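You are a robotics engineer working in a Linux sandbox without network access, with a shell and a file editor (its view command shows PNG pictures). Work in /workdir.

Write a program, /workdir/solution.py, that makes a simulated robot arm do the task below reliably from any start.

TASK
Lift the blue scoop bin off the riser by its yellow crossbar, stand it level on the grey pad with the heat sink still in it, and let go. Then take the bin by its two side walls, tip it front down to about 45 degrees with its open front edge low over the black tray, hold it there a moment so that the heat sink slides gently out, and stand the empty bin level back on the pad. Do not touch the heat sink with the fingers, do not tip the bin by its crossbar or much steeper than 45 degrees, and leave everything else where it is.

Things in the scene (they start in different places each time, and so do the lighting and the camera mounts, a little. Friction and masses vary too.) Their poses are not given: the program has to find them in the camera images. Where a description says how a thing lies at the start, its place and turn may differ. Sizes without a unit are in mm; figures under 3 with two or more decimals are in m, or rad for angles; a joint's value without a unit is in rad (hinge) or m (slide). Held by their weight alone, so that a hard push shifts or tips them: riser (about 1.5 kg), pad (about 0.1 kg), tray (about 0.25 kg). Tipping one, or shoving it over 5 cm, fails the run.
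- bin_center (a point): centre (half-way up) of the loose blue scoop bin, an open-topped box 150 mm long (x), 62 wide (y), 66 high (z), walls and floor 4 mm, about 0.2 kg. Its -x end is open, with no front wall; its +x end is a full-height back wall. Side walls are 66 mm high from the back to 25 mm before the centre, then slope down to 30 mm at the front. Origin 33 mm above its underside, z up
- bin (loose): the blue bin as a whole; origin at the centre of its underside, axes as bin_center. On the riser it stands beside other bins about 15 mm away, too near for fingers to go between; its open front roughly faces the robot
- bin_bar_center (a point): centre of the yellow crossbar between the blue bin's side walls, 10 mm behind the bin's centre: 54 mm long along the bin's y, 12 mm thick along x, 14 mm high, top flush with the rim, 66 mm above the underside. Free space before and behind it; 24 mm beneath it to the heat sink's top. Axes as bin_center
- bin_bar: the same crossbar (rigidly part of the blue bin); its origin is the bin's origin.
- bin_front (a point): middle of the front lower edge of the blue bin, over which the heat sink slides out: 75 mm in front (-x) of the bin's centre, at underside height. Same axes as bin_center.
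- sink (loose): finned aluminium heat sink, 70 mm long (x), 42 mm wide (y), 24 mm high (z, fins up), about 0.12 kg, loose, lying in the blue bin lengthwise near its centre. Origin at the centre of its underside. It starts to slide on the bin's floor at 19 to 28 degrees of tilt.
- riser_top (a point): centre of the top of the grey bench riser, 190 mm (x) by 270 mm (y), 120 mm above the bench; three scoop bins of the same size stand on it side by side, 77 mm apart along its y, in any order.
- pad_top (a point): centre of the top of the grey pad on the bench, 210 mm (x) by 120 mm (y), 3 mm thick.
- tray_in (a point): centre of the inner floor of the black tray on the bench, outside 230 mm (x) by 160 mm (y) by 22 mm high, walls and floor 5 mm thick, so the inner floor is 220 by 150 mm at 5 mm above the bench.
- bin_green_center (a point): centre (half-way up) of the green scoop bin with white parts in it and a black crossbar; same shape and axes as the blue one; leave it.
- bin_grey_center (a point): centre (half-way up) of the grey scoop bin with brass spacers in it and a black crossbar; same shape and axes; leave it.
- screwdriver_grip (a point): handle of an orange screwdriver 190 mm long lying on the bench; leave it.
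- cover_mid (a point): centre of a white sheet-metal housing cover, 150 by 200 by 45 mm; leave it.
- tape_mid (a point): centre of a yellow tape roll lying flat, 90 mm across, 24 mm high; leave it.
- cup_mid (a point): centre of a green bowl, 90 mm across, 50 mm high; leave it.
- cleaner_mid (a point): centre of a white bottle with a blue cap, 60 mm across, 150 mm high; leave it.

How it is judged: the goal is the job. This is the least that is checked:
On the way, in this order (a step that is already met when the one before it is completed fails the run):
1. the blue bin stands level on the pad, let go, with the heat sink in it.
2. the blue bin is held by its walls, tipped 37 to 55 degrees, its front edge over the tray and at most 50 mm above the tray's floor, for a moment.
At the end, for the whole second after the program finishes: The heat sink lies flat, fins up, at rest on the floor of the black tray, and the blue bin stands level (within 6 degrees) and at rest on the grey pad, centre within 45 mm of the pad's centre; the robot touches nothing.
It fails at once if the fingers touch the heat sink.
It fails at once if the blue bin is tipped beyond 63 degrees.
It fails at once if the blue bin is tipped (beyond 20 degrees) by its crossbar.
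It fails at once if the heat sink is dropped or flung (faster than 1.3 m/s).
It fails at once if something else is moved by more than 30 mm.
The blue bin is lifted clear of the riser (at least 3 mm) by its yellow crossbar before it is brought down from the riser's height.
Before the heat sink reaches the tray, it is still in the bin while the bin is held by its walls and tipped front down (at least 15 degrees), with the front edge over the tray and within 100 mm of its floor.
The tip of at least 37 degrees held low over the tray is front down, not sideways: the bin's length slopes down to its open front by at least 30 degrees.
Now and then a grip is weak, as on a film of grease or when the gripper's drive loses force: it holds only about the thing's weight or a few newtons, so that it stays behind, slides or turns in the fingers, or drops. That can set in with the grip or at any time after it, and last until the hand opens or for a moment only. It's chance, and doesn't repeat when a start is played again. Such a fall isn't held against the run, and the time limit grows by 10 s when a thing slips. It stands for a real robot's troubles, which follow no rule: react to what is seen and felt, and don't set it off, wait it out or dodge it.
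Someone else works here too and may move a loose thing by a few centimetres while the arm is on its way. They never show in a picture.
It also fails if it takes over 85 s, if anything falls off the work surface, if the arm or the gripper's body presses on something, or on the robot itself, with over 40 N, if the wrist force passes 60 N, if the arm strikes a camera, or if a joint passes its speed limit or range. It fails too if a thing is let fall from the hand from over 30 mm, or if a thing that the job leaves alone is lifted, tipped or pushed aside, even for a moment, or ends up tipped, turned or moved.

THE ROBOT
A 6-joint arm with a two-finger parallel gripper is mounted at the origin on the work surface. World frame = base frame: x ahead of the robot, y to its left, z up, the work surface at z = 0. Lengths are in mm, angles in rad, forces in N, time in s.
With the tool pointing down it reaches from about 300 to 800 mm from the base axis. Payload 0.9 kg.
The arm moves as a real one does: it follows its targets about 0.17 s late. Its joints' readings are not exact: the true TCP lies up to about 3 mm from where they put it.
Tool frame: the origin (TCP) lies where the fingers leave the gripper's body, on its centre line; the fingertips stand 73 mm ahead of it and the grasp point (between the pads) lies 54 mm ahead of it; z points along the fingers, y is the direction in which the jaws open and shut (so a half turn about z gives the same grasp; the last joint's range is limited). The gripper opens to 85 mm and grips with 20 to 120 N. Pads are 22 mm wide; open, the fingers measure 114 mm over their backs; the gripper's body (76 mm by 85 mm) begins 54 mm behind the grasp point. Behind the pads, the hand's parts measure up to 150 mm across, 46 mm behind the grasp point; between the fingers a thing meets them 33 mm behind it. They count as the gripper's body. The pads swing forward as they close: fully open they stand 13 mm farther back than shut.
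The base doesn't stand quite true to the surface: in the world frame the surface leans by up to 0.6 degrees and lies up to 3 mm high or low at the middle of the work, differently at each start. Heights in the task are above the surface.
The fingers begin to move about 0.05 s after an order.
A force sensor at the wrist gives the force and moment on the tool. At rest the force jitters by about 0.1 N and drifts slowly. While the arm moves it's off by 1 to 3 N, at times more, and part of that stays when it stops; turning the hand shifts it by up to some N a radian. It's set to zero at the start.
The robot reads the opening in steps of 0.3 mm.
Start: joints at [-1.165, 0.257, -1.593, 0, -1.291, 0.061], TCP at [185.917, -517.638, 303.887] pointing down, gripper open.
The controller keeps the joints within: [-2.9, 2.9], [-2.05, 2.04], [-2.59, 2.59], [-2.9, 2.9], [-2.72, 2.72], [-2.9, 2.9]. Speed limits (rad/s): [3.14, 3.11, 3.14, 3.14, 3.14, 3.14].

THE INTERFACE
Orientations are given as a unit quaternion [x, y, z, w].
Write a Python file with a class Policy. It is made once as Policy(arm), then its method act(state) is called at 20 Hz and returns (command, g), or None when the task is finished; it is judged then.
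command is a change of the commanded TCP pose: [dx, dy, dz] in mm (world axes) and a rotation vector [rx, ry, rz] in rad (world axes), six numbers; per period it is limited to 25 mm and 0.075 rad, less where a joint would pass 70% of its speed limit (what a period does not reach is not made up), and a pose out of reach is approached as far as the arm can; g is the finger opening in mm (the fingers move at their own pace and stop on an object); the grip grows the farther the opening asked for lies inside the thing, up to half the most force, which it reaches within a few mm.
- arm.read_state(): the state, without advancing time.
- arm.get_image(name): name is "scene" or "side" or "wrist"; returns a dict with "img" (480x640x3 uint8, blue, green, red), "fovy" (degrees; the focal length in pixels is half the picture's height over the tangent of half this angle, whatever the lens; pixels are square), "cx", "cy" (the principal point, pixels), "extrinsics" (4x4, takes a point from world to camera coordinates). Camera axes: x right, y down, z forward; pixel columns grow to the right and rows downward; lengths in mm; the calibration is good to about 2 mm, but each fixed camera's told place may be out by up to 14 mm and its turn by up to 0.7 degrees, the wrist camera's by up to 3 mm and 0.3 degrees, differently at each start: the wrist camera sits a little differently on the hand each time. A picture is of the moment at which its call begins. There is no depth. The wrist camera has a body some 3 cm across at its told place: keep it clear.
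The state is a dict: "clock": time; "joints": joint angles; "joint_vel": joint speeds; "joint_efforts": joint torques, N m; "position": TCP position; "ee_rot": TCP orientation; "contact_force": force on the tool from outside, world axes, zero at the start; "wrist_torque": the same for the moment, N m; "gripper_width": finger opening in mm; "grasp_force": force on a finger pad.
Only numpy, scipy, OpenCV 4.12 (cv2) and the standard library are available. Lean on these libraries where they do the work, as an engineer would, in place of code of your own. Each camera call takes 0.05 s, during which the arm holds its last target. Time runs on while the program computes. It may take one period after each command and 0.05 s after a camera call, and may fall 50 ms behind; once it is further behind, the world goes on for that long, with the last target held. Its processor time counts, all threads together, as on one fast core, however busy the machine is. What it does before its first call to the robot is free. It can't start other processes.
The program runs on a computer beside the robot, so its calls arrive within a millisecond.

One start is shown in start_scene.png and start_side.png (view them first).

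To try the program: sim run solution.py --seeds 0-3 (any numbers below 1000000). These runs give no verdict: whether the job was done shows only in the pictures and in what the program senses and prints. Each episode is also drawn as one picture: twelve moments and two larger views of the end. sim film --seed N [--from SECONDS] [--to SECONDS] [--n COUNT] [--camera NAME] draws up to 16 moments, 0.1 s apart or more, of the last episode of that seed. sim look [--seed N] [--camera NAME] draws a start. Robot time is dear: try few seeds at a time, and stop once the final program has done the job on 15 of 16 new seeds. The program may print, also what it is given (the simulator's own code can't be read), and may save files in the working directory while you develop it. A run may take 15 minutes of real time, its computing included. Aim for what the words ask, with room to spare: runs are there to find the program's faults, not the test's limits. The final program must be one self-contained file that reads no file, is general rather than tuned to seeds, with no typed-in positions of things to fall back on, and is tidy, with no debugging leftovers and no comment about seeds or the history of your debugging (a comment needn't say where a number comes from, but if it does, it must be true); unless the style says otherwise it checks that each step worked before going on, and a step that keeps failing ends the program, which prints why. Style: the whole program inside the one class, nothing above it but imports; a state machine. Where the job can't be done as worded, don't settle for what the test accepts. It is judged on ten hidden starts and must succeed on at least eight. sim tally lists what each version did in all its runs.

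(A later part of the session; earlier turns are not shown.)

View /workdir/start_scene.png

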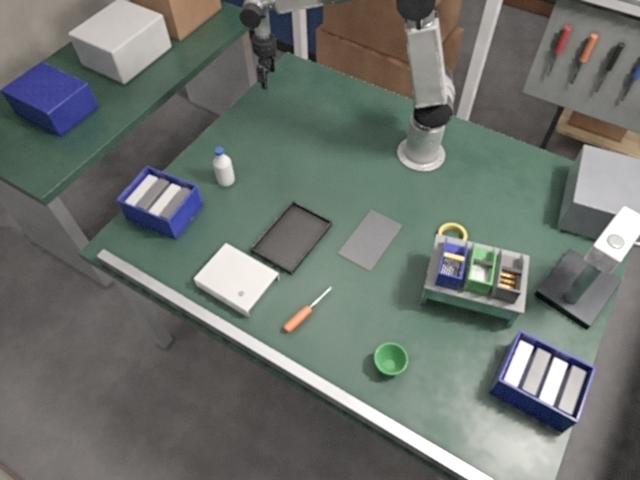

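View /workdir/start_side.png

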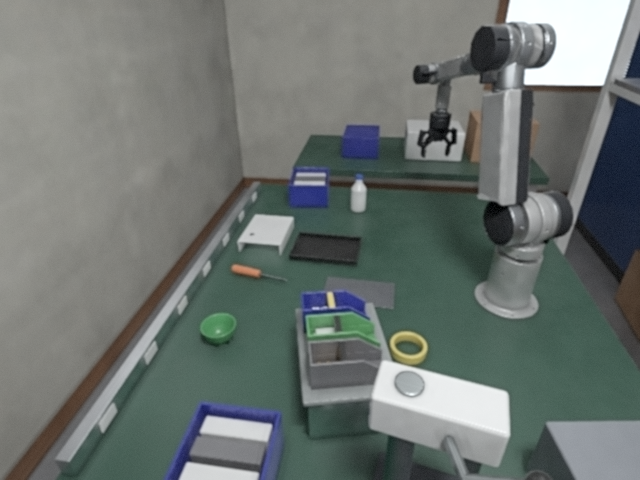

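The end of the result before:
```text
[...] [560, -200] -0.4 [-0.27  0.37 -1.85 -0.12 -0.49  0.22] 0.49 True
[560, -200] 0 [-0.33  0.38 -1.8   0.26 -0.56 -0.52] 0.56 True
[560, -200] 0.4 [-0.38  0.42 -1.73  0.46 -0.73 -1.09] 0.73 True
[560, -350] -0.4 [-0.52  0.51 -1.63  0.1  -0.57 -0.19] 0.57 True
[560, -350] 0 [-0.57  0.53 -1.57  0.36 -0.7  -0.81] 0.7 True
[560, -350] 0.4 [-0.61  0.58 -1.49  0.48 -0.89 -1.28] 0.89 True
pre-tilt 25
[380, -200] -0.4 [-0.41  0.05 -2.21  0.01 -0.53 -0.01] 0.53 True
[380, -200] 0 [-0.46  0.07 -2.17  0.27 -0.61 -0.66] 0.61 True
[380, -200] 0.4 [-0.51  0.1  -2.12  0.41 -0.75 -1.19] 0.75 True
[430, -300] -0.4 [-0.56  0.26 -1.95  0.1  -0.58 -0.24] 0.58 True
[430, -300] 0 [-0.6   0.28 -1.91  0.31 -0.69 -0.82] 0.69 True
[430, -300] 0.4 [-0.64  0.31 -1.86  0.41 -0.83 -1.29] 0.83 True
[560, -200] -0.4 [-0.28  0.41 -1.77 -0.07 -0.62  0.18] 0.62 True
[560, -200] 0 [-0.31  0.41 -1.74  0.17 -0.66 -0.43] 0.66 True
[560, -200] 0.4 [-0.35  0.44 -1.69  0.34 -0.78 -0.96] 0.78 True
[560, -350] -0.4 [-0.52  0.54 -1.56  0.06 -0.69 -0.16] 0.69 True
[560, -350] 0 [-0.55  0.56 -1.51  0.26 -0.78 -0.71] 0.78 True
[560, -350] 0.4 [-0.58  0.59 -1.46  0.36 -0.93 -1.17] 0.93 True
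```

```bash
cd /workdir; cat > solution.py <<'E'
import itertools

import cv2
import numpy as np
from scipy.optimize import least_squares
from scipy.spatial.transform import Rotation


class Policy:
    """Fetches the blue bin by its crossbar, then pours its heat sink into the tray.

    A state machine: each state is a generator that yields one command per period
    and returns the name of the next state. Every release is followed by "inspect",
    which looks at the bin and picks the step still to be done; that also recovers
    from slips and drops. Poses are 4x4 matrices; units are mm, rad, N and s.
    """

    PERIOD = 0.05
    ATTEMPTS = 4                        # grips of each kind before giving up

    # The things, in their own frames.
    PAD_SIZE, PAD_TOP = (210, 120), 3
    TRAY_SIZE, TRAY_RIM, TRAY_FLOOR = (230, 160), 22, 5
    RISER_SIZE, RISER_TOP = (190, 270), 120
    BIN_PROFILE = ((-75, 0), (75, 0), (75, 66), (-25, 66), (-75, 30))
    BIN_WIDTH, BIN_HEIGHT, BAR_THICKNESS = 62, 66, 12
    BAR_TOP = np.array([10.0, 0.0, 66.0])
    LIP = np.array([-75.0, 0.0, 0.0])

    # The hand and its two grips (grasp points in the bin's frame).
    GRASP_DEPTH, FULL_OPENING, BAR_OPENING = 54, 85, 44
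    BAR_GRASP, WALL_GRASP = (10, 0, 61), (6, 0, 50)
    WALL_LEAN = np.radians(20)          # keeps the wrist from straightening as it tips
    HOVER = 60                          # above the grasp point, before closing in
    WRIST_TURN_LIMIT = 2.7

    # Carrying and pouring.
    TRAVEL_HEIGHT = 340                 # of the empty hand's TCP
    CARRY_HEIGHT = 58                   # of the bin's underside, between pad and tray
    SAFE_TILT, POUR_TILT = np.radians(14), np.radians(45)
    LIP_BEHIND_CENTRE, LIP_LOW, LIP_HIGH = 25, 14, 34
    TOUCH_FORCE, BUMP_FORCE = 4.0, 14.0

    def __init__(self, arm):
        cv2.setNumThreads(1)
        self.arm = arm
        self.now = arm.read_state()
        self.target = self.tool()
        self.opening = self.FULL_OPENING
        self.bin = self.pad = self.tray = self.riser = None
        self.tray_guesses = []
        self.held = None                # the bin's pose in the tool frame
        self.held_width = None
        self.loaded = True              # the heat sink is in the bin
        self.staged = False             # the loaded bin has stood on the pad
        self.tipped = False             # the bin has been held at the pouring angle
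        self.grips = {"crossbar": 0, "walls": 0}
        self.commands = self.run()

    def act(self, state):
        self.now = state
        return next(self.commands, None)

    def run(self):
        state = "survey"
        while state:
            self.say(state)
            state = yield from getattr(self, state)()

    def say(self, text):
        print(f"{self.now['clock']:5.1f} s  {text}")

    def give_up(self, reason):
        self.say(f"giving up: {reason}")

    # ------------------------------------------------------------------ states

    def survey(self):
        """Find things roughly with the scene camera, then the pad with the wrist's."""
        view = self.view("scene")
        self.bin = self.guess_bin(view, self.RISER_TOP)
        if self.bin is None:
            self.bin = self.guess_bin(self.view("side"), self.RISER_TOP)
        if self.bin is None:
            return self.give_up("the blue bin is not to be seen")
        workspace = (550, 0), (350, 600)
        self.tray_guesses = self.search_rectangle(view, "tray", *workspace)
        pad_guesses = self.search_rectangle(view, "pad", *workspace)
        self.pad = yield from self.locate_rectangle("pad", pad_guesses)
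        if self.pad is None:
            return self.give_up("the pad is not to be found")
        return "inspect"

    def inspect(self):
        """Look down on the free bin and decide what it needs next."""
        view = yield from self.locate_bin()
        if view is None:
            return self.give_up("the bin is not to be found standing upright")
        if self.riser is None:
            self.riser = self.locate_riser(view)
        self.loaded = self.sink_in_bin(view)
        on_pad = self.stands_on_pad()
        if not self.staged:
            if not self.loaded:
                return self.give_up("the heat sink is not in the bin")
            if not on_pad or self.hand_clearance(self.bin) < 4:
                return "grip_crossbar"
            self.staged = True
        if self.tipped and not self.loaded and on_pad:
            return "check_tray"
        return "find_tray" if self.tray is None else "grip_walls"

    def find_tray(self):
        self.tray = yield from self.locate_rectangle("tray", self.tray_guesses)
        if self.tray is None:
            return self.give_up("the tray is not to be found")
        return "grip_walls"

    def grip_crossbar(self):
        if self.tilt(self.bin) > np.radians(17):
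            return self.give_up("the bin lies too steeply to be taken by its crossbar")
        grasp = self.hand_pose(self.BAR_GRASP, self.crossbar_turn(), 0)
        return (yield from self.grip("crossbar", grasp, self.BAR_OPENING,
                                     self.BAR_THICKNESS, "carry_to_pad"))

    def grip_walls(self):
        if abs(self.wrist_turn(self.bin)) > self.WRIST_TURN_LIMIT:
            return self.give_up("the bin faces a way that the wrist cannot follow")
        grasp = self.hand_pose(self.WALL_GRASP, 0, self.WALL_LEAN)
        then = "return_to_pad" if self.tipped and not self.loaded else "carry_to_tray"
        return (yield from self.grip("walls", grasp, self.FULL_OPENING, self.BIN_WIDTH, then))

    def carry_to_pad(self):
        """Lift the bin by its crossbar, over its neighbours and down to the pad."""
        if not (yield from self.trial_lift()):
            return "put_back"
        start, spot = self.bin_in_hand(), self.pad_spot()
        height = max(start[2, 3], self.RISER_TOP + self.BIN_HEIGHT + 22)
        way = np.linspace(start[:3, 3], spot[:3, 3], 20)
        if start[2, 3] < self.RISER_TOP / 2 and self.riser_distance(way) > 70:
            height = max(start[2, 3], self.CARRY_HEIGHT)
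        legs = [self.at_height(start, height), self.at_height(spot, height),
                self.shifted(spot, 30)]
        if not (yield from self.carry(legs, speed=380, watch=self.grip_lost)):
            return "let_go"
        return "set_down"

    def carry_to_tray(self):
        """Bring the level bin over the tray and lower its lip, short of sliding."""
        if not (yield from self.trial_lift()):
            return "put_back"
        over_tray = self.pour_pose(0, self.CARRY_HEIGHT - self.TRAY_FLOOR)
        start = self.bin_in_hand()
        legs = [self.at_height(start, max(start[2, 3], over_tray[2, 3])), over_tray]
        if not (yield from self.carry(legs, speed=220, watch=self.slipped)):
            return "return_to_pad"
        legs = [self.pour_pose(self.SAFE_TILT, self.LIP_HIGH)]
        if not (yield from self.carry(legs, turn=0.4, watch=self.slipped)):
            return "back_off"
        return "pour"

    def pour(self):
        """Tip slowly about the lip, hold, and draw the lip from under the heat sink."""
        lip = self.LIP_LOW if self.loaded else self.LIP_HIGH
        legs = [self.pour_pose(np.radians(22), lip), self.pour_pose(self.POUR_TILT, lip)]
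        if not (yield from self.carry(legs, speed=40, turn=0.22, watch=self.slipped)):
            return "back_off"
        yield from self.wait(1.0)
        if self.slipped():
            return "back_off"
        self.tipped = True
        return "back_off"

    def back_off(self):
        """Leave the tray without letting the heat sink fall from a height."""
        if not self.regain_bin():
            return "let_go"
        tilt = self.tilt(self.bin_in_hand())
        if tilt > np.radians(27):
            lip = self.LIP_LOW if self.loaded else self.LIP_HIGH
            legs = [self.pour_pose(tilt, lip, back=45),
                    self.pour_pose(tilt, self.LIP_HIGH + 10, back=55)]
            yield from self.carry(legs, speed=70, watch=self.grip_lost)
        else:
            legs = [self.pour_pose(min(tilt, self.SAFE_TILT), self.LIP_HIGH)]
            yield from self.carry(legs, speed=70, watch=self.grip_lost)
        return "return_to_pad"

    def return_to_pad(self):
        """Level the bin held by its walls and bring it over the pad."""
        if not self.regain_bin():
            return "let_go"
        start, spot = self.bin_in_hand(), self.pad_spot()
        height = spot[2, 3] + self.CARRY_HEIGHT
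        level = self.pose(self.point(start, self.LIP), self.yaw(start)) @ self.pose(-self.LIP)
        legs = [self.at_height(level, height), self.at_height(spot, height),
                self.shifted(spot, 30)]
        if not (yield from self.carry(legs, speed=260, turn=0.7, watch=self.grip_lost)):
            return "let_go"
        return "set_down"

    def set_down(self):
        if self.regain_bin():
            yield from self.lower_onto(self.pad_spot())
        return "let_go"

    def put_back(self):
        """The trial lift failed: stand the bin where it stood, to grip it afresh."""
        if not self.grip_lost():
            yield from self.move([self.gripped_at], speed=30, watch=self.force_guard(8.0))
        return "let_go"

    def let_go(self):
        """Open the hand and draw it out along the fingers."""
        by_bar = self.held_width == self.BAR_THICKNESS
        self.bin = self.bin_in_hand()
        self.held = None
        yield from self.set_opening(self.BAR_OPENING if by_bar else self.FULL_OPENING)
        out = self.target @ self.pose((0, 0, -45))
        yield from self.move([out, self.at_height(out, max(out[2, 3], 270))], settle=False)
        return "inspect"

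    def check_tray(self):
        yield from self.look_at(self.tray[:3, 3], self.yaw(self.tray), 380)
        if not self.sink_in_tray(self.view("wrist")):
            return self.give_up("the heat sink is not seen lying flat in the tray")
        return self.say("done: the heat sink lies in the tray, the bin stands on the pad")

    # ---------------------------------------------------------------- handling

    def grip(self, kind, grasp, opening, width, then):
        """Close in on the bin, watching that it stays put, and shut the fingers."""
        self.grips[kind] += 1
        if self.grips[kind] > self.ATTEMPTS:
            return self.give_up(f"gripping the bin by its {kind} keeps failing")
        self.opening = opening
        hover = grasp @ self.pose((0, 0, -self.HOVER))
        over = self.at_height(self.bin @ hover, max(self.target[2, 3], (self.bin @ hover)[2, 3]))
        yield from self.move([over, self.bin @ hover])
        seen, quality = self.fit_bin(self.view("wrist"), self.bin, (8, 8, 1.5, .01, .01, .08))
        if quality < 0.45 or self.bin_shift(seen, self.bin) > 12:
            self.say("the bin is not where it was")
            return "inspect"
        self.bin = seen
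        bumped = self.force_guard(self.BUMP_FORCE)
        legs = [self.bin @ hover, self.bin @ grasp]
        arrived = yield from self.move(legs, speed=90, watch=lambda: bumped() or self.bin_moved())
        if arrived:
            yield from self.set_opening(max(width - 14, 0))
            if abs(self.now["gripper_width"] - width) < 4:
                self.gripped_at = self.target
                self.held_width = width
                self.note_grip()
                return then
        self.say("the grip missed")
        yield from self.set_opening(opening)
        yield from self.move([self.bin @ hover], speed=120)
        return "inspect"

    def note_grip(self):
        """Record how the bin sits in the hand; the jaws have centred and squared it."""
        tool = self.tool()
        held = np.linalg.inv(tool) @ self.bin
        by_bar = self.held_width == self.BAR_THICKNESS
        grasp = self.BAR_GRASP if by_bar else self.WALL_GRASP
        held[1, 3] -= self.point(held, grasp)[1]
        self.held = held
        self.held_seen = self.see_held(held)[0]

    def see_held(self, expected):
        view = self.view("wrist")
        seen, quality = self.fit_bin(view, view["tool"] @ expected, (6, 6, 6, .08, .08, .08))
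        return np.linalg.inv(view["tool"]) @ seen, quality

    def trial_lift(self):
        """Raise the bin a little and check that it came along."""
        yield from self.carry([self.shifted(self.bin_in_hand(), 12)], speed=60)
        return not self.slipped()

    def grip_lost(self):
        return self.now["gripper_width"] < self.held_width - 6

    def slipped(self):
        if self.grip_lost():
            self.say("the bin has left the fingers")
            return True
        seen, quality = self.see_held(self.held_seen)
        if quality > 0.4 and self.bin_shift(seen, self.held_seen) < 5:
            return False
        self.say("the bin slips in the fingers")
        return True

    def regain_bin(self):
        """Bring the bin's pose in the hand up to date; False if it is not held."""
        if self.grip_lost():
            return False
        seen, quality = self.see_held(self.held_seen)
        if quality > 0.4 and self.bin_shift(seen, self.held_seen) < 5:
            return True
        view = self.view("wrist")
        pivot = self.pose((0, 0, self.GRASP_DEPTH))
        starts = [view["tool"] @ pivot @ self.pose((0, 0, 0), 0, turn) @ np.linalg.inv(pivot)
                  @ self.held_seen for turn in np.radians([0, -12, 12, -25, 25, -40, 40])]
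        fits = [self.fit_bin(view, self.shifted(start, -drop), (10, 10, 10, .15, .15, .15))
                for start in starts for drop in (0, 14)]
        seen, quality = max(fits, key=lambda fit: fit[1])
        if quality > 0.4:
            self.held = self.held_seen = np.linalg.inv(view["tool"]) @ seen
            self.say("the bin sits differently in the hand")
        return True

    def lower_onto(self, spot):
        """Lower the held bin until the wrist feels the surface."""
        yield from self.carry([self.shifted(spot, 10)], speed=80, watch=self.grip_lost)
        touched = self.force_guard(self.TOUCH_FORCE)
        for _ in range(28):
            if touched() or self.grip_lost():
                break
            yield self.command(self.shifted(self.target, -0.6))
        lag = self.tool()[2, 3] - self.target[2, 3]
        yield self.command(self.shifted(self.target, 0.6 * lag))
        yield from self.wait(0.15)

    def force_guard(self, limit):
        rest = np.array(self.now["contact_force"])
        return lambda: np.linalg.norm(self.now["contact_force"] - rest) > limit

    def bin_moved(self):
        seen, quality = self.fit_bin(self.view("wrist"), self.bin, (8, 8, 1.5, .01, .01, .08))
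        return quality < 0.35 or self.bin_shift(seen, self.bin) > 7

    # ---------------------------------------------------------------- planning

    def bin_in_hand(self):
        return self.target @ self.held

    def wrist_turn(self, pose):
        """About the last joint's angle, were the hand at this place and heading."""
        return self.wrap(np.arctan2(pose[1, 3], pose[0, 3]) - self.yaw(pose))

    def crossbar_turn(self):
        """The hand's turn on the bin; if it can, one with the camera away from the riser."""
        side = np.sign((np.linalg.inv(self.pad) @ self.riser)[1, 3])
        turn = -side * np.pi / 2
        if abs(self.wrist_turn(self.bin @ self.pose((0, 0, 0), turn))) > self.WRIST_TURN_LIMIT:
            turn = -turn
        return turn

    def riser_distance(self, points):
        local = self.point(np.linalg.inv(self.riser), points)[:, :2]
        outside = np.maximum(np.abs(local) - np.array(self.RISER_SIZE) / 2, 0)
        return np.linalg.norm(outside, axis=1).min()

    def hand_clearance(self, bin_pose):
        """Gap from the riser to a bin here and to the open hand around its walls."""
        outline = [(x, side * y, 0) for side in (-1, 1)
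                   for x, y in ((-75, 31), (-20, 75), (15, 75), (50, 75), (75, 45), (140, 25))]
        return self.riser_distance(self.point(bin_pose, outline))

    def pad_spot(self):
        """The bin's place on the pad: the middle, unless the riser crowds the hand."""
        spots = [self.pad @ self.pose((0, y, 0))
                 for y in sorted(range(-24, 25, 4), key=abs)]
        return max(spots, key=lambda spot: min(self.hand_clearance(spot), 18))

    def stands_on_pad(self):
        offset = (np.linalg.inv(self.pad) @ self.bin)[:3, 3]
        return (np.hypot(*offset[:2]) < 34 and abs(offset[2]) < 12
                and self.tilt(self.bin) < np.radians(5))

    def pour_pose(self, tilt, height, back=0):
        """The bin tipped front down, its lip at a height above the tray's floor."""
        lip = (self.LIP_BEHIND_CENTRE + back, 0, self.TRAY_FLOOR - self.TRAY_RIM + height)
        return self.tray @ self.pose(lip, 0, -tilt) @ self.pose(-self.LIP)

    # ------------------------------------------------------------------ motion

    def tool(self, state=None):
        state = state or self.now
        return self.matrix(Rotation.from_quat(state["ee_rot"]), state["position"])

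    def command(self, goal):
        shift = goal[:3, 3] - self.target[:3, 3]
        turn = Rotation.from_matrix(goal[:3, :3] @ self.target[:3, :3].T).as_rotvec()
        self.target = goal
        return np.r_[shift, turn], self.opening

    def wait(self, seconds):
        for _ in range(round(seconds / self.PERIOD)):
            yield self.command(self.target)

    def set_opening(self, opening):
        self.opening = opening
        yield from self.wait(0.2)
        for _ in range(20):
            before = self.now["gripper_width"]
            yield from self.wait(0.1)
            if abs(self.now["gripper_width"] - before) < 0.4:
                break

    def settle(self):
        yield from self.wait(0.2)
        for _ in range(12):
            if np.abs(self.now["joint_vel"]).max() < 0.012:
                break
            yield from self.wait(self.PERIOD)
        self.target = self.tool()

    def carry(self, bin_poses, **options):
        """Move the held bin through the poses, turning it about its lip."""
        goals = [pose @ np.linalg.inv(self.held) for pose in bin_poses]
        return (yield from self.move(goals, pivot=self.point(self.held, self.LIP), **options))

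    def move(self, goals, speed=380, turn=1.1, pivot=(0, 0, 0), watch=None, settle=True):
        """Glide through tool poses, rounding the corners; False if watch() stops it."""
        flip = Rotation.from_euler("x", np.pi)

        def coordinates(pose):
            angles = (Rotation.from_matrix(pose[:3, :3]) * flip).as_euler("ZYX")
            angles[0] = np.arctan2(pose[1, 3], pose[0, 3]) - self.wrist_turn(pose)
            return np.r_[self.point(pose, pivot), angles]

        knots = np.array([coordinates(pose) for pose in [self.target, *goals]])
        legs = np.diff(knots, axis=0)
        length, angle = np.linalg.norm(legs[:, :3], axis=1), np.linalg.norm(legs[:, 3:], axis=1)
        spans = np.max([1.5 * length / speed, np.sqrt(6 * length / 1300),
                        1.5 * angle / turn, np.sqrt(6 * angle / 5)], axis=0) + self.PERIOD
        starts = np.r_[0, np.cumsum(spans[:-1] - 0.25 * np.minimum(spans[:-1], spans[1:]))]
        for step in range(1, int(np.ceil((starts + spans).max() / self.PERIOD)) + 1):
            u = np.clip((step * self.PERIOD - starts) / spans, 0, 1)
            here = knots[0] + (u * u * (3 - 2 * u)) @ legs
            rotation = Rotation.from_euler("ZYX", here[3:]) * flip
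            yield self.command(self.matrix(rotation, here[:3] - rotation.apply(pivot)))
            if watch and watch():
                yield self.command(self.target)
                yield from self.settle()
                return False
        if settle:
            yield from self.settle()
        return True

    def look_at(self, point, yaw, distance):
        """Hold the wrist camera over a point, which then shows above the fingers."""
        lean = -0.2
        camera = np.linalg.inv(self.tool()) @ np.linalg.inv(self.view("wrist")["extrinsics"])
        eye = np.array(point) + (0, 0, distance)
        goal = self.pose((0, 0, 0), yaw, lean, np.pi)
        goal[:3, 3] = eye - goal[:3, :3] @ camera[:3, 3]
        height = max(goal[2, 3], self.target[2, 3])
        if np.linalg.norm(goal[:2, 3] - self.target[:2, 3]) > 100:
            height = max(height, self.TRAVEL_HEIGHT)
        rise = self.at_height(self.target, max(self.target[2, 3], min(height, 290)))
        self.opening = self.FULL_OPENING
        yield from self.move([rise, self.at_height(goal, height), goal])

    # ---------------------------------------------------------------- locating

    def locate_rectangle(self, kind, guesses):
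        for guess in guesses:
            yield from self.look_at(guess[:3, 3], self.yaw(guess), 440)
            view = self.view("wrist")
            for start in self.search_rectangle(view, kind, guess[:2, 3], (170, 170)):
                pose, quality = self.fit_rectangle(view, kind, start)
                if quality > 0.6:
                    return pose
        return None

    def locate_riser(self, view):
        """The riser under the bin: its middle is one of three places from the bin."""
        fits = [self.fit_rectangle(view, "riser", self.bin @ self.pose((0, y, 0)))
                for y in (-77, 0, 77)]
        return max(fits, key=lambda fit: fit[1])[0]

    def locate_bin(self):
        """Measure the free bin's pose; returns the picture it was found in, or None."""
        heights = 0, self.RISER_TOP, self.RISER_TOP + self.BIN_HEIGHT
        for attempt in range(5):
            top = self.point(self.bin, (0, 0, self.BIN_HEIGHT))
            yaw = self.yaw(self.bin) if self.staged or self.grips["crossbar"] else None
            if yaw is None:
                yaw = self.yaw(self.bin) - np.pi / 2
            azimuth = np.arctan2(top[1], top[0])
            yaw = azimuth + np.clip(self.wrap(yaw - azimuth), -2.3, 2.3)
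            yield from self.look_at(top, yaw, 270 + 20 * attempt)
            view = self.view("wrist")
            guesses = [self.guess_bin(view, height) for height in heights]
            about_face = self.pose(self.BAR_TOP, np.pi) @ self.pose(-self.BAR_TOP)
            fits = [self.fit_bin(view, guess @ flip, (15, 15, 30, .12, .12, .2), (20, 10, 5, 3))
                    for guess in guesses if guess is not None for flip in (np.eye(4), about_face)]
            seen, quality = max(fits, key=lambda fit: fit[1], default=(None, 0))
            if quality > 0.55:
                if self.tilt(seen) < np.radians(4):
                    level = self.pose(seen[:3, 3], self.yaw(seen))
                    seen = self.fit_bin(view, level, (15, 15, 30, .003, .003, .2))[0]
                off_centre = np.linalg.norm(seen[:2, 3] - self.bin[:2, 3])
                self.bin = seen
                if off_centre < 60:
                    return view
            else:
                for camera in ("side", "scene") if attempt % 2 else ("scene", "side"):
                    guess = self.guess_bin(self.view(camera), heights[attempt // 2 % 2])
                    if guess is not None:
                        self.bin = guess
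                        break
        return None

    # ------------------------------------------------------------------ vision

    def view(self, name):
        """A picture with its focal length and, for the wrist, the pixels the hand hides."""
        state = self.arm.read_state()
        view = dict(self.arm.get_image(name), tool=self.tool(state))
        view["focal"] = view["img"].shape[0] / 2 / np.tan(np.radians(view["fovy"]) / 2)
        view["smooth"] = cv2.GaussianBlur(view["img"], (0, 0), 1.0).astype(np.float32)
        view["free"] = np.ones(view["img"].shape[:2], np.uint8)
        if name == "wrist":
            jaw = state["gripper_width"] / 2
            tip = 75 - 13 * (jaw / 42.5) ** 2
            for side in (-1, 1):
                finger = itertools.product((-13, 13), (jaw - 2, jaw + 16), (10, tip))
                links = [(x, y, z) for x in (-21, 21) for y, z in (
                    (jaw - 2, tip - 36), (jaw + 24, tip - 38), (80, 8), (80, -20), (0, -20), (0, 10))]
                for part in (list(finger), links):
                    corners = self.point(view["tool"], np.array(part) * (1, side, 1))
                    hull = cv2.convexHull(self.project(view, corners).astype(np.int32))
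                    cv2.fillConvexPoly(view["free"], hull, 0)
            view["free"][420:] = 0
        return view

    def project(self, view, points):
        local = self.point(view["extrinsics"], points)
        depth = np.maximum(local[..., 2:], 1.0)
        return local[..., :2] / depth * view["focal"] + (view["cx"], view["cy"])

    def back_project(self, view, pixels, height):
        camera = np.linalg.inv(view["extrinsics"])
        rays = np.c_[(pixels - (view["cx"], view["cy"])) / view["focal"], np.ones(len(pixels))]
        rays = rays @ camera[:3, :3].T
        return camera[:3, 3] + rays * (height - camera[2, 3]) / rays[:, 2:]

    @staticmethod
    def sample(image, pixels):
        return cv2.remap(image, pixels.astype(np.float32), None, cv2.INTER_LINEAR)

    def plan_view(self, view, frame, half_size, step):
        """The picture laid out on a frame's xy plane (rows along x), and its valid part."""
        xs, ys = (np.arange(-half, half + step / 2, step) for half in half_size)
        grid = np.stack(np.meshgrid(xs, ys, [0.0], indexing="ij"), -1)[:, :, 0]
        pixels = self.project(view, self.point(frame, grid))
        return self.sample(view["smooth"], pixels), self.sample(view["free"], pixels) > 0

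    @staticmethod
    def blueness(image):
        """High on the bin, about zero on grey and on the bench, low on the crossbar."""
        return image[..., 0] - (image[..., 1] + image[..., 2]) / 2

    @staticmethod
    def tones(image):
        """Log brightness and relative greenness, scaled so that 1 is a clear step."""
        grey = image.mean(-1) + 8
        green = (image[..., 1] - (image[..., 0] + image[..., 2]) / 2) / grey
        return np.stack([np.log(grey) / 0.2, green / 0.1], -1)

    def guess_bin(self, view, height):
        """Rough pose of a bin standing at a height, from the yellow blob amid blue."""
        hsv = cv2.cvtColor(view["img"], cv2.COLOR_BGR2HSV)
        yellow = cv2.inRange(hsv, (15, 45, 70), (36, 255, 255)) * view["free"]
        blue = cv2.inRange(hsv, (105, 60, 25), (135, 255, 255)) > 0
        count, labels, stats, _ = cv2.connectedComponentsWithStats(yellow)
        best, most_blue = None, 0.15
        for label in np.flatnonzero(stats[1:count, cv2.CC_STAT_AREA] >= 15) + 1:
            pixels = np.argwhere(labels == label)[:, ::-1]
            points = self.back_project(view, pixels, height + self.BIN_HEIGHT - 2)
            centre = points.mean(0)
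            spread, axes = np.linalg.eigh(np.cov(points[:, :2].T))
            if not (22 < np.sqrt(12 * spread[1]) < 130 and 250 < np.hypot(*centre[:2]) < 900):
                continue
            yaw = np.arctan2(axes[1, 0], axes[0, 0])
            yaw += np.pi * (axes[:, 0] @ centre[:2] < 0)
            guess = self.pose(centre + (0, 0, 2), yaw) @ self.pose(-self.BAR_TOP)
            walls = list(itertools.product(range(-50, 71, 10), (-29, -25, 25, 29), (45, 60)))
            spots = self.project(view, self.point(guess, walls))[None]
            share = self.sample(blue.astype(np.float32), spots).mean()
            if share > most_blue:
                best, most_blue = guess, share
        return best

    def search_rectangle(self, view, kind, centre, half_size):
        """Likely poses of the pad or the tray in a region of the bench, best first."""
        size, height = self.rectangle(kind)
        step = 4
        image, valid = self.plan_view(view, self.pose((*centre, height)), half_size, step)
        tones = self.tones(image)
        light = tones[..., 0] - np.median(tones[..., 0][valid])
        plausible = (light < 0.5) if kind == "tray" else (light > -2) & (light < 2.6)
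        inside = (plausible * np.clip(1.3 - np.abs(tones[..., 1]), 0, 1) * valid).astype(np.float32)
        planes = np.dstack([tones, inside, valid]).astype(np.float32)
        middle = (np.array(valid.shape[::-1]) - 1) / 2
        along, across = (round(side / 2 / step) for side in size)
        found = []
        for degrees in range(-90, 90, 4):
            spin = cv2.getRotationMatrix2D(middle, -degrees, 1)
            side = max(valid.shape)
            spin[:, 2] += (side - 1) / 2 - middle
            turned = cv2.warpAffine(planes, spin, (side, side))
            score = 2 * cv2.blur(turned[..., 2], (2 * across - 3, 2 * along - 3))
            for axis, reach, window in ((0, along, (2 * across, 1)), (1, across, (1, 2 * along))):
                ahead, behind = np.roll(turned, -1, axis), np.roll(turned, 1, axis)
                change = (ahead - behind)[..., :2] * (ahead[..., 3:] * behind[..., 3:] > 0.99)
                for sign in (-1, 1):
                    edge = (np.minimum(np.abs(change[..., 0]), 1)
                            + np.clip(sign * change[..., 1], -1, 1)) / 2
                    score += np.roll(cv2.blur(edge, window), -sign * reach, axis)
            _, peak, _, place = cv2.minMaxLoc(score)
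            column, row = (cv2.invertAffineTransform(spin) @ (*place, 1) - middle) * step
            found.append((peak, self.pose((centre[0] + row, centre[1] + column, height),
                                          np.radians(degrees))))
        poses = []
        for _, pose in sorted(found, key=lambda item: -item[0]):
            if all(np.linalg.norm(pose[:3, 3] - other[:3, 3]) > 80 for other in poses):
                poses.append(pose)
        return poses[:3]

    def rectangle(self, kind):
        return {"pad": (self.PAD_SIZE, self.PAD_TOP), "tray": (self.TRAY_SIZE, self.TRAY_RIM),
                "riser": (self.RISER_SIZE, self.RISER_TOP)}[kind]

    def fit_rectangle(self, view, kind, start):
        """Refine the pose of a thing's rectangular top by its outline on the bench."""
        size, height = self.rectangle(kind)
        start = self.pose((*start[:2, 3], height), self.yaw(start))
        corners = np.array([(-1, -1, 0), (1, -1, 0), (1, 1, 0), (-1, 1, 0)]) * (*size, 0) / 2
        edges = [(a, b, np.zeros(3), 1) for a, b in zip(corners, np.roll(corners, -1, 0))]

        def contrast(colours):
            change = np.gradient(self.tones(colours), axis=1)
            return 1.5 * np.minimum(np.abs(change[..., 0]), 0.3) + 4 * change[..., 1]

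        return self.fit_edges(view, start, lambda pose: edges, contrast, 0.3,
                              (20, 20, 1, .002, .002, .1), (24, 10, 4))

    def fit_bin(self, view, start, spread, ranges=(12, 6, 3)):
        """Refine the bin's pose by the outlines of its blue body and yellow crossbar."""
        half = self.BIN_WIDTH / 2
        body = np.array([(x, y, z) for y in (-half, half) for x, z in self.BIN_PROFILE], float)
        bar = np.array([(x, 0, z) for x in (4, 16) for z in (52, 66)], float)
        reach = np.array([0, 22, 0])

        def outline(pose):
            edges = []
            hull = cv2.convexHull(self.project(view, self.point(pose, body)).astype(np.float32),
                                  returnPoints=False).ravel()
            for i, j in zip(hull, np.roll(hull, -1)):
                if not (i % 5 == j % 5 and i % 5 > 2):      # nothing spans the open top
                    edges.append((body[i], body[j], body.mean(0), 1))
            eye = np.linalg.inv(view["extrinsics"] @ pose)[:3, 3]
            bearing = np.arctan2(bar[:, 0] - eye[0], eye[2] - bar[:, 2])
            for corner in bar[[bearing.argmin(), bearing.argmax()]]:
                edges.append((corner - reach, corner + reach, bar.mean(0), -1))
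            for y in (-27, 27):
                edges.append((np.array([4, y, 66]), np.array([16, y, 66]), self.BAR_TOP, -1))
            return edges

        def contrast(colours):
            return -np.gradient(self.blueness(colours), axis=1)

        return self.fit_edges(view, start, outline, contrast, 3.0, spread, ranges)

    def fit_edges(self, view, start, outline, contrast, threshold, spread, ranges):
        """Pull a model's edges onto the picture's, searching ever closer across them.

        outline(pose) lists (end, end, inner point, polarity); contrast() rates colour
        profiles that run outward; spread is the doubt in the start's x, y, z, roll,
        pitch and yaw. Returns the pose and the share of the outline that matches.
        """
        def pose_at(change):
            return start @ self.matrix(Rotation.from_rotvec(change[3:]), change[:3])

        change = np.zeros(6)
        for reach in ranges:
            pose = pose_at(change)
            points, normals, polarity = [], [], []
            for a, b, inner, sign in outline(pose):
                pa, pb, pc = self.project(view, self.point(pose, [a, b, inner]))
                normal = np.array([pb[1] - pa[1], pa[0] - pb[0]])
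                length = np.linalg.norm(normal)
                count = int(np.clip(length / 6, 2, 30))
                points += list(np.linspace(a, b, count + 2)[1:-1])
                normals += [normal * np.sign(normal @ (pa - pc)) / max(length, 1e-6)] * count
                polarity += [sign] * count
            points, normals, polarity = np.array(points), np.array(normals), np.array(polarity)
            pixels = self.project(view, self.point(pose, points))
            offsets = np.arange(-reach - 1, reach + 2)
            lines = pixels[:, None] + offsets[:, None] * normals[:, None]
            free = self.sample(view["free"], lines) > 0
            visible = free[:, reach - 2:reach + 5].all(1)
            rating = contrast(self.sample(view["smooth"], lines)) * polarity[:, None]
            rating *= cv2.erode(free.astype(np.uint8), np.ones((1, 3), np.uint8))
            peak = (rating * (1 - 0.4 * (offsets / reach) ** 2))[:, 1:-1].argmax(1) + 1
            before, top, after = (rating[np.arange(len(peak)), peak + k] for k in (-1, 0, 1))
            good = visible & (top > threshold)
            if good.sum() < 12:
                return start, 0.0
            fine = np.clip((after - before) / np.maximum(2 * (2 * top - before - after), 1e-6), -1, 1)
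            wanted = ((pixels * normals).sum(1) + offsets[peak] + fine)[good]

            def misfit(change):
                seen = self.project(view, self.point(pose_at(change), points[good]))
                return (seen * normals[good]).sum(1) - wanted

            def residuals(change):
                scale = reach / 4
                error = misfit(change) / scale
                return np.r_[np.sign(error) * np.sqrt(np.log1p(error ** 2)), 2 * change / spread]

            change = least_squares(residuals, change, x_scale=spread, method="lm",
                                   xtol=1e-3, ftol=1e-3, max_nfev=60).x
        matched = (np.abs(misfit(change)) < 1.8).sum()
        return pose_at(change), matched / max(visible.sum(), len(points) / 2)

    def fins(self, view, frame, half_size):
        """Where, on a frame's xy plane in 1 mm steps, the heat sink's stripes show."""
        image, valid = self.plan_view(view, frame, half_size, 1.0)
        light = np.log(image[..., 1] + 20)
        ripple = cv2.blur(np.abs(light - cv2.blur(light, (7, 7))), (11, 11))
        return image, ripple * valid

    def sink_in_bin(self, view):
        """Whether a long stretch of the bin's floor is not blue but striped."""
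        image, valid = self.plan_view(view, self.bin @ self.pose((0, 0, 26)), (70, 14), 1.0)
        light = np.log(image[..., 1] + 20)
        ripple = np.abs(light - cv2.blur(light, (7, 1)))[:, 3:-3].mean(1)
        return ((ripple > 0.035) & valid.all(1)).sum() > 25

    def sink_in_tray(self, view):
        """Whether a bright patch of the heat sink's plan size lies in the tray."""
        top = self.tray @ self.pose((0, 0, self.TRAY_FLOOR + 24 - self.TRAY_RIM))
        image, valid = self.plan_view(view, top, (104, 69), 1.0)
        grey = image.mean(-1)
        bright = (grey > 1.35 * cv2.medianBlur(grey.astype(np.uint8), 101)) & valid
        patch = cv2.morphologyEx(bright.astype(np.uint8), cv2.MORPH_CLOSE, np.ones((9, 9)))
        for contour in cv2.findContours(patch, cv2.RETR_EXTERNAL, cv2.CHAIN_APPROX_SIMPLE)[0]:
            width, length = sorted(cv2.minAreaRect(contour)[1])
            if 33 < width < 55 and 58 < length < 85:
                return True
        return False

    # ---------------------------------------------------------------- geometry

    @staticmethod
    def matrix(rotation, position):
        pose = np.eye(4)
        pose[:3, :3], pose[:3, 3] = rotation.as_matrix(), position
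        return pose

    def pose(self, position, yaw=0.0, pitch=0.0, roll=0.0):
        return self.matrix(Rotation.from_euler("ZYX", (yaw, pitch, roll)), position)

    def hand_pose(self, grasp_point, yaw, lean):
        return self.pose(grasp_point, yaw, lean, np.pi) @ self.pose((0, 0, -self.GRASP_DEPTH))

    def shifted(self, pose, rise):
        return self.pose((0, 0, rise)) @ pose

    def at_height(self, pose, height):
        return self.shifted(pose, height - pose[2, 3])

    def bin_shift(self, a, b):
        """How far apart two poses of the bin are, over its middle part."""
        marks = list(itertools.product((-40, 60), (-31, 31), (20, 66)))
        return np.linalg.norm(self.point(a, marks) - self.point(b, marks), axis=1).max()

    @staticmethod
    def point(pose, local):
        return np.asarray(local) @ pose[:3, :3].T + pose[:3, 3]

    @staticmethod
    def yaw(pose):
        return np.arctan2(pose[1, 0], pose[0, 0])

    @staticmethod
    def tilt(pose):
        return np.arccos(np.clip(pose[2, 2], -1, 1))

    @staticmethod
    def wrap(angle):
        return (angle + np.pi) % (2 * np.pi) - np.pi
E
cat > off.py <<'E'
import pickle,glob,cv2,numpy as np,time,itertools
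from solution import Policy
from scipy.spatial.transform import Rotation as R
np.set_printoptions(precision=2,suppress=True,linewidth=160)
class Arm:
    def read_state(s): return s.st
    def get_image(s,n): return s.im
def mk(n,im,st):
    a=Arm(); a.st=st; a.im=im; p=Policy(a); return p,p.view(n)
def ps(T): return None if T is None else np.r_[T[:3,3],R.from_matrix(T[:3,:3]).as_euler('ZYX',degrees=True)]
def poly(p,v,img,T,pts,c): cv2.polylines(img,[(p.project(v,p.point(T,pts))*8).astype(np.int32)],True,c,1,cv2.LINE_AA,3)
def drect(p,v,img,T,k,c=(0,0,255)):
    poly(p,v,img,T,np.array([(-1,-1,0),(1,-1,0),(1,1,0),(-1,1,0)])*(*p.rectangle(k)[0],0)/2,c)
def dbin(p,v,img,T,c=(0,0,255)):
    for y in(-31,31): poly(p,v,img,T,[(x,y,z) for x,z in p.BIN_PROFILE],c)
    poly(p,v,img,T,[(75,-31,66),(75,31,66),(75,31,0),(75,-31,0)],c); poly(p,v,img,T,[(4,-27,66),(4,27,66),(16,27,66),(16,-27,66)],c)
def base(v):
    img=v['img'].copy(); cv2.drawContours(img,cv2.findContours(v['free'],cv2.RETR_LIST,2)[0],-1,(0,255,255),1); return img
def grid(L,n,f='m.png'):
    L=L+[L[0]*0]*(-len(L)%n); cv2.imwrite(f,np.vstack([np.hstack(L[i:i+n]) for i in range(0,len(L),n)]))
if __name__=='__main__':
  out=[]
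  for f in sorted(glob.glob('d/p1_*')):
    log,ims=pickle.load(open(f,'rb'))
    p,v=mk(*ims[0]); print('scene bin',ps(p.guess_bin(v,120)),'side',ps(p.guess_bin(mk(*ims[1])[1],120)))
    G={}
    for k in('pad','tray'):
        t=time.process_time(); G[k]=p.search_rectangle(v,k,(550,0),(350,600)); print(k,[ps(g) for g in G[k]],time.process_time()-t)
    W=[i for i in ims if i[0]=='wrist']
    for i,k in((0,'tray'),(1,'pad')):
        p,v=mk(*W[i]); g=p.search_rectangle(v,k,G[k][0][:2,3],(170,170)); T,q=p.fit_rectangle(v,k,g[0]); print(k,ps(g[0]),ps(T),q)
        img=base(v); drect(p,v,img,T,k); out.append(img)
    for w in W[2:]:
        p,v=mk(*w); t=time.process_time(); F=[]
        for h in(0,120,186):
            g=p.guess_bin(v,h)
            if g is not None:
              for fl in(np.eye(4),p.pose(p.BAR_TOP,np.pi)@p.pose(-p.BAR_TOP)): F.append(p.fit_bin(v,g@fl,(15,15,30,.12,.12,.2),(20,10,5,3)))
        T,q=max(F,key=lambda x:x[1]); T2,q2=p.fit_bin(v,p.pose(T[:3,3],p.yaw(T)),(15,15,30,.003,.003,.2))
        p.bin=T2; Rr=p.locate_riser(v)
        print('bin',ps(T),np.array([x[1] for x in F]),ps(T2),round(q2,2),round(time.process_time()-t,2),p.sink_in_bin(v),ps(Rr)[:4])
        img=base(v); dbin(p,v,img,T2); drect(p,v,img,Rr,'riser',(255,0,255)); out.append(img)
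  grid(out[:9],3); grid(out[9:],3,'m2.png')
E
OMP_NUM_THREADS=1 python3 off.py
```

View /workdir/m.png

```text
scene bin [473.99 296.42 120.   -16.09   0.     0.  ] side [454.   296.03 120.    -8.79   0.     0.  ]
pad [array([487.17, -91.07,   3.  ,   6.  ,   0.  ,   0.  ]), array([419.96, 368.18,   3.  , -10.  ,   0.  ,   0.  ]), array([ 529.81, -326.2 ,    3.  ,   18.  ,    0.  ,    0.  ])] 0.40291247099999994
tray [array([ 531.42, -332.27,   22.  ,   10.  ,    0.  ,    0.  ]), array([438.9 , 285.33,  22.  ,  78.  ,   0.  ,   0.  ]), array([ 776.15, -227.14,   22.  ,   74.  ,    0.  ,    0.  ])] 0.40461258099999997
tray [ 518.54 -343.68   22.      6.      0.      0.  ] [ 518.02 -345.22   22.05    7.69    0.     -0.01] 0.9326923076923077
pad [473.46 -94.52   3.     6.     0.     0.  ] [473.62 -95.4    3.04   5.79   0.    -0.  ] 1.0
bin [473.85 277.78 115.49 168.     0.67   9.48] [0.76 0.6  0.67 0.76 0.46 0.4 ] [466.85 272.93  76.75 167.85   0.     0.01] 0.59 0.25 True [462.47 292.76 119.81 168.11]
bin [471.77 268.93 110.25 168.64   2.07  14.49] [0.45 0.4  0.59 0.65] [466.09 265.7   89.85 168.1    0.03   0.  ] 0.56 0.22 True [457.47 271.01 119.34 167.97]
bin [458.46 297.48 121.63 -12.46  -0.77  -0.19] [0.57 0.69 1.   0.52] [458.17 297.84 122.29 -12.56  -0.01  -0.01] 1.0 0.19 True [465.66 297.83 120.51 -12.13]
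scene bin [539.58 264.27 120.    18.22   0.     0.  ] side [553.42 272.32 120.    14.67   0.     0.  ]
pad [array([ 730.62, -341.43,    3.  ,   86.  ,    0.  ,    0.  ]), array([ 457.5, -267.8,    3. ,   -6. ,    0. ,    0. ]), array([441.56, 335.74,   3.  ,  14.  ,   0.  ,   0.  ])] 0.4060691420000002
tray [array([ 456.25, -279.73,   22.  ,   -6.  ,    0.  ,    0.  ]), array([501.94, 269.18,  22.  , -74.  ,   0.  ,   0.  ])] 0.40555479699999974
tray [ 474.77 -275.65   22.     -6.      0.      0.  ] [ 476.37 -274.26   21.69   -6.38   -0.      0.  ] 0.9897959183673469
pad [ 813.84 -295.88    3.     -6.      0.      0.  ] [ 813.52 -295.41    3.     -5.49   -0.     -0.  ] 0.5957446808510638
bin [555.46 268.14 122.73  14.17   1.23   0.82] [0.58 0.6  0.82 0.53] [555.29 267.15 122.12  14.25  -0.01   0.01] 0.76 0.17 True [556.48 267.86 118.64  15.05]
Traceback (most recent call last):
  File "/workdir/off.py", line 39, in <module>
    T,q=max(F,key=lambda x:x[1]); T2,q2=p.fit_bin(v,p.pose(T[:3,3],p.yaw(T)),(15,15,30,.003,.003,.2))
        ~~~^^^^^^^^^^^^^^^^^^^^^
ValueError: max() iterable argument is empty
```

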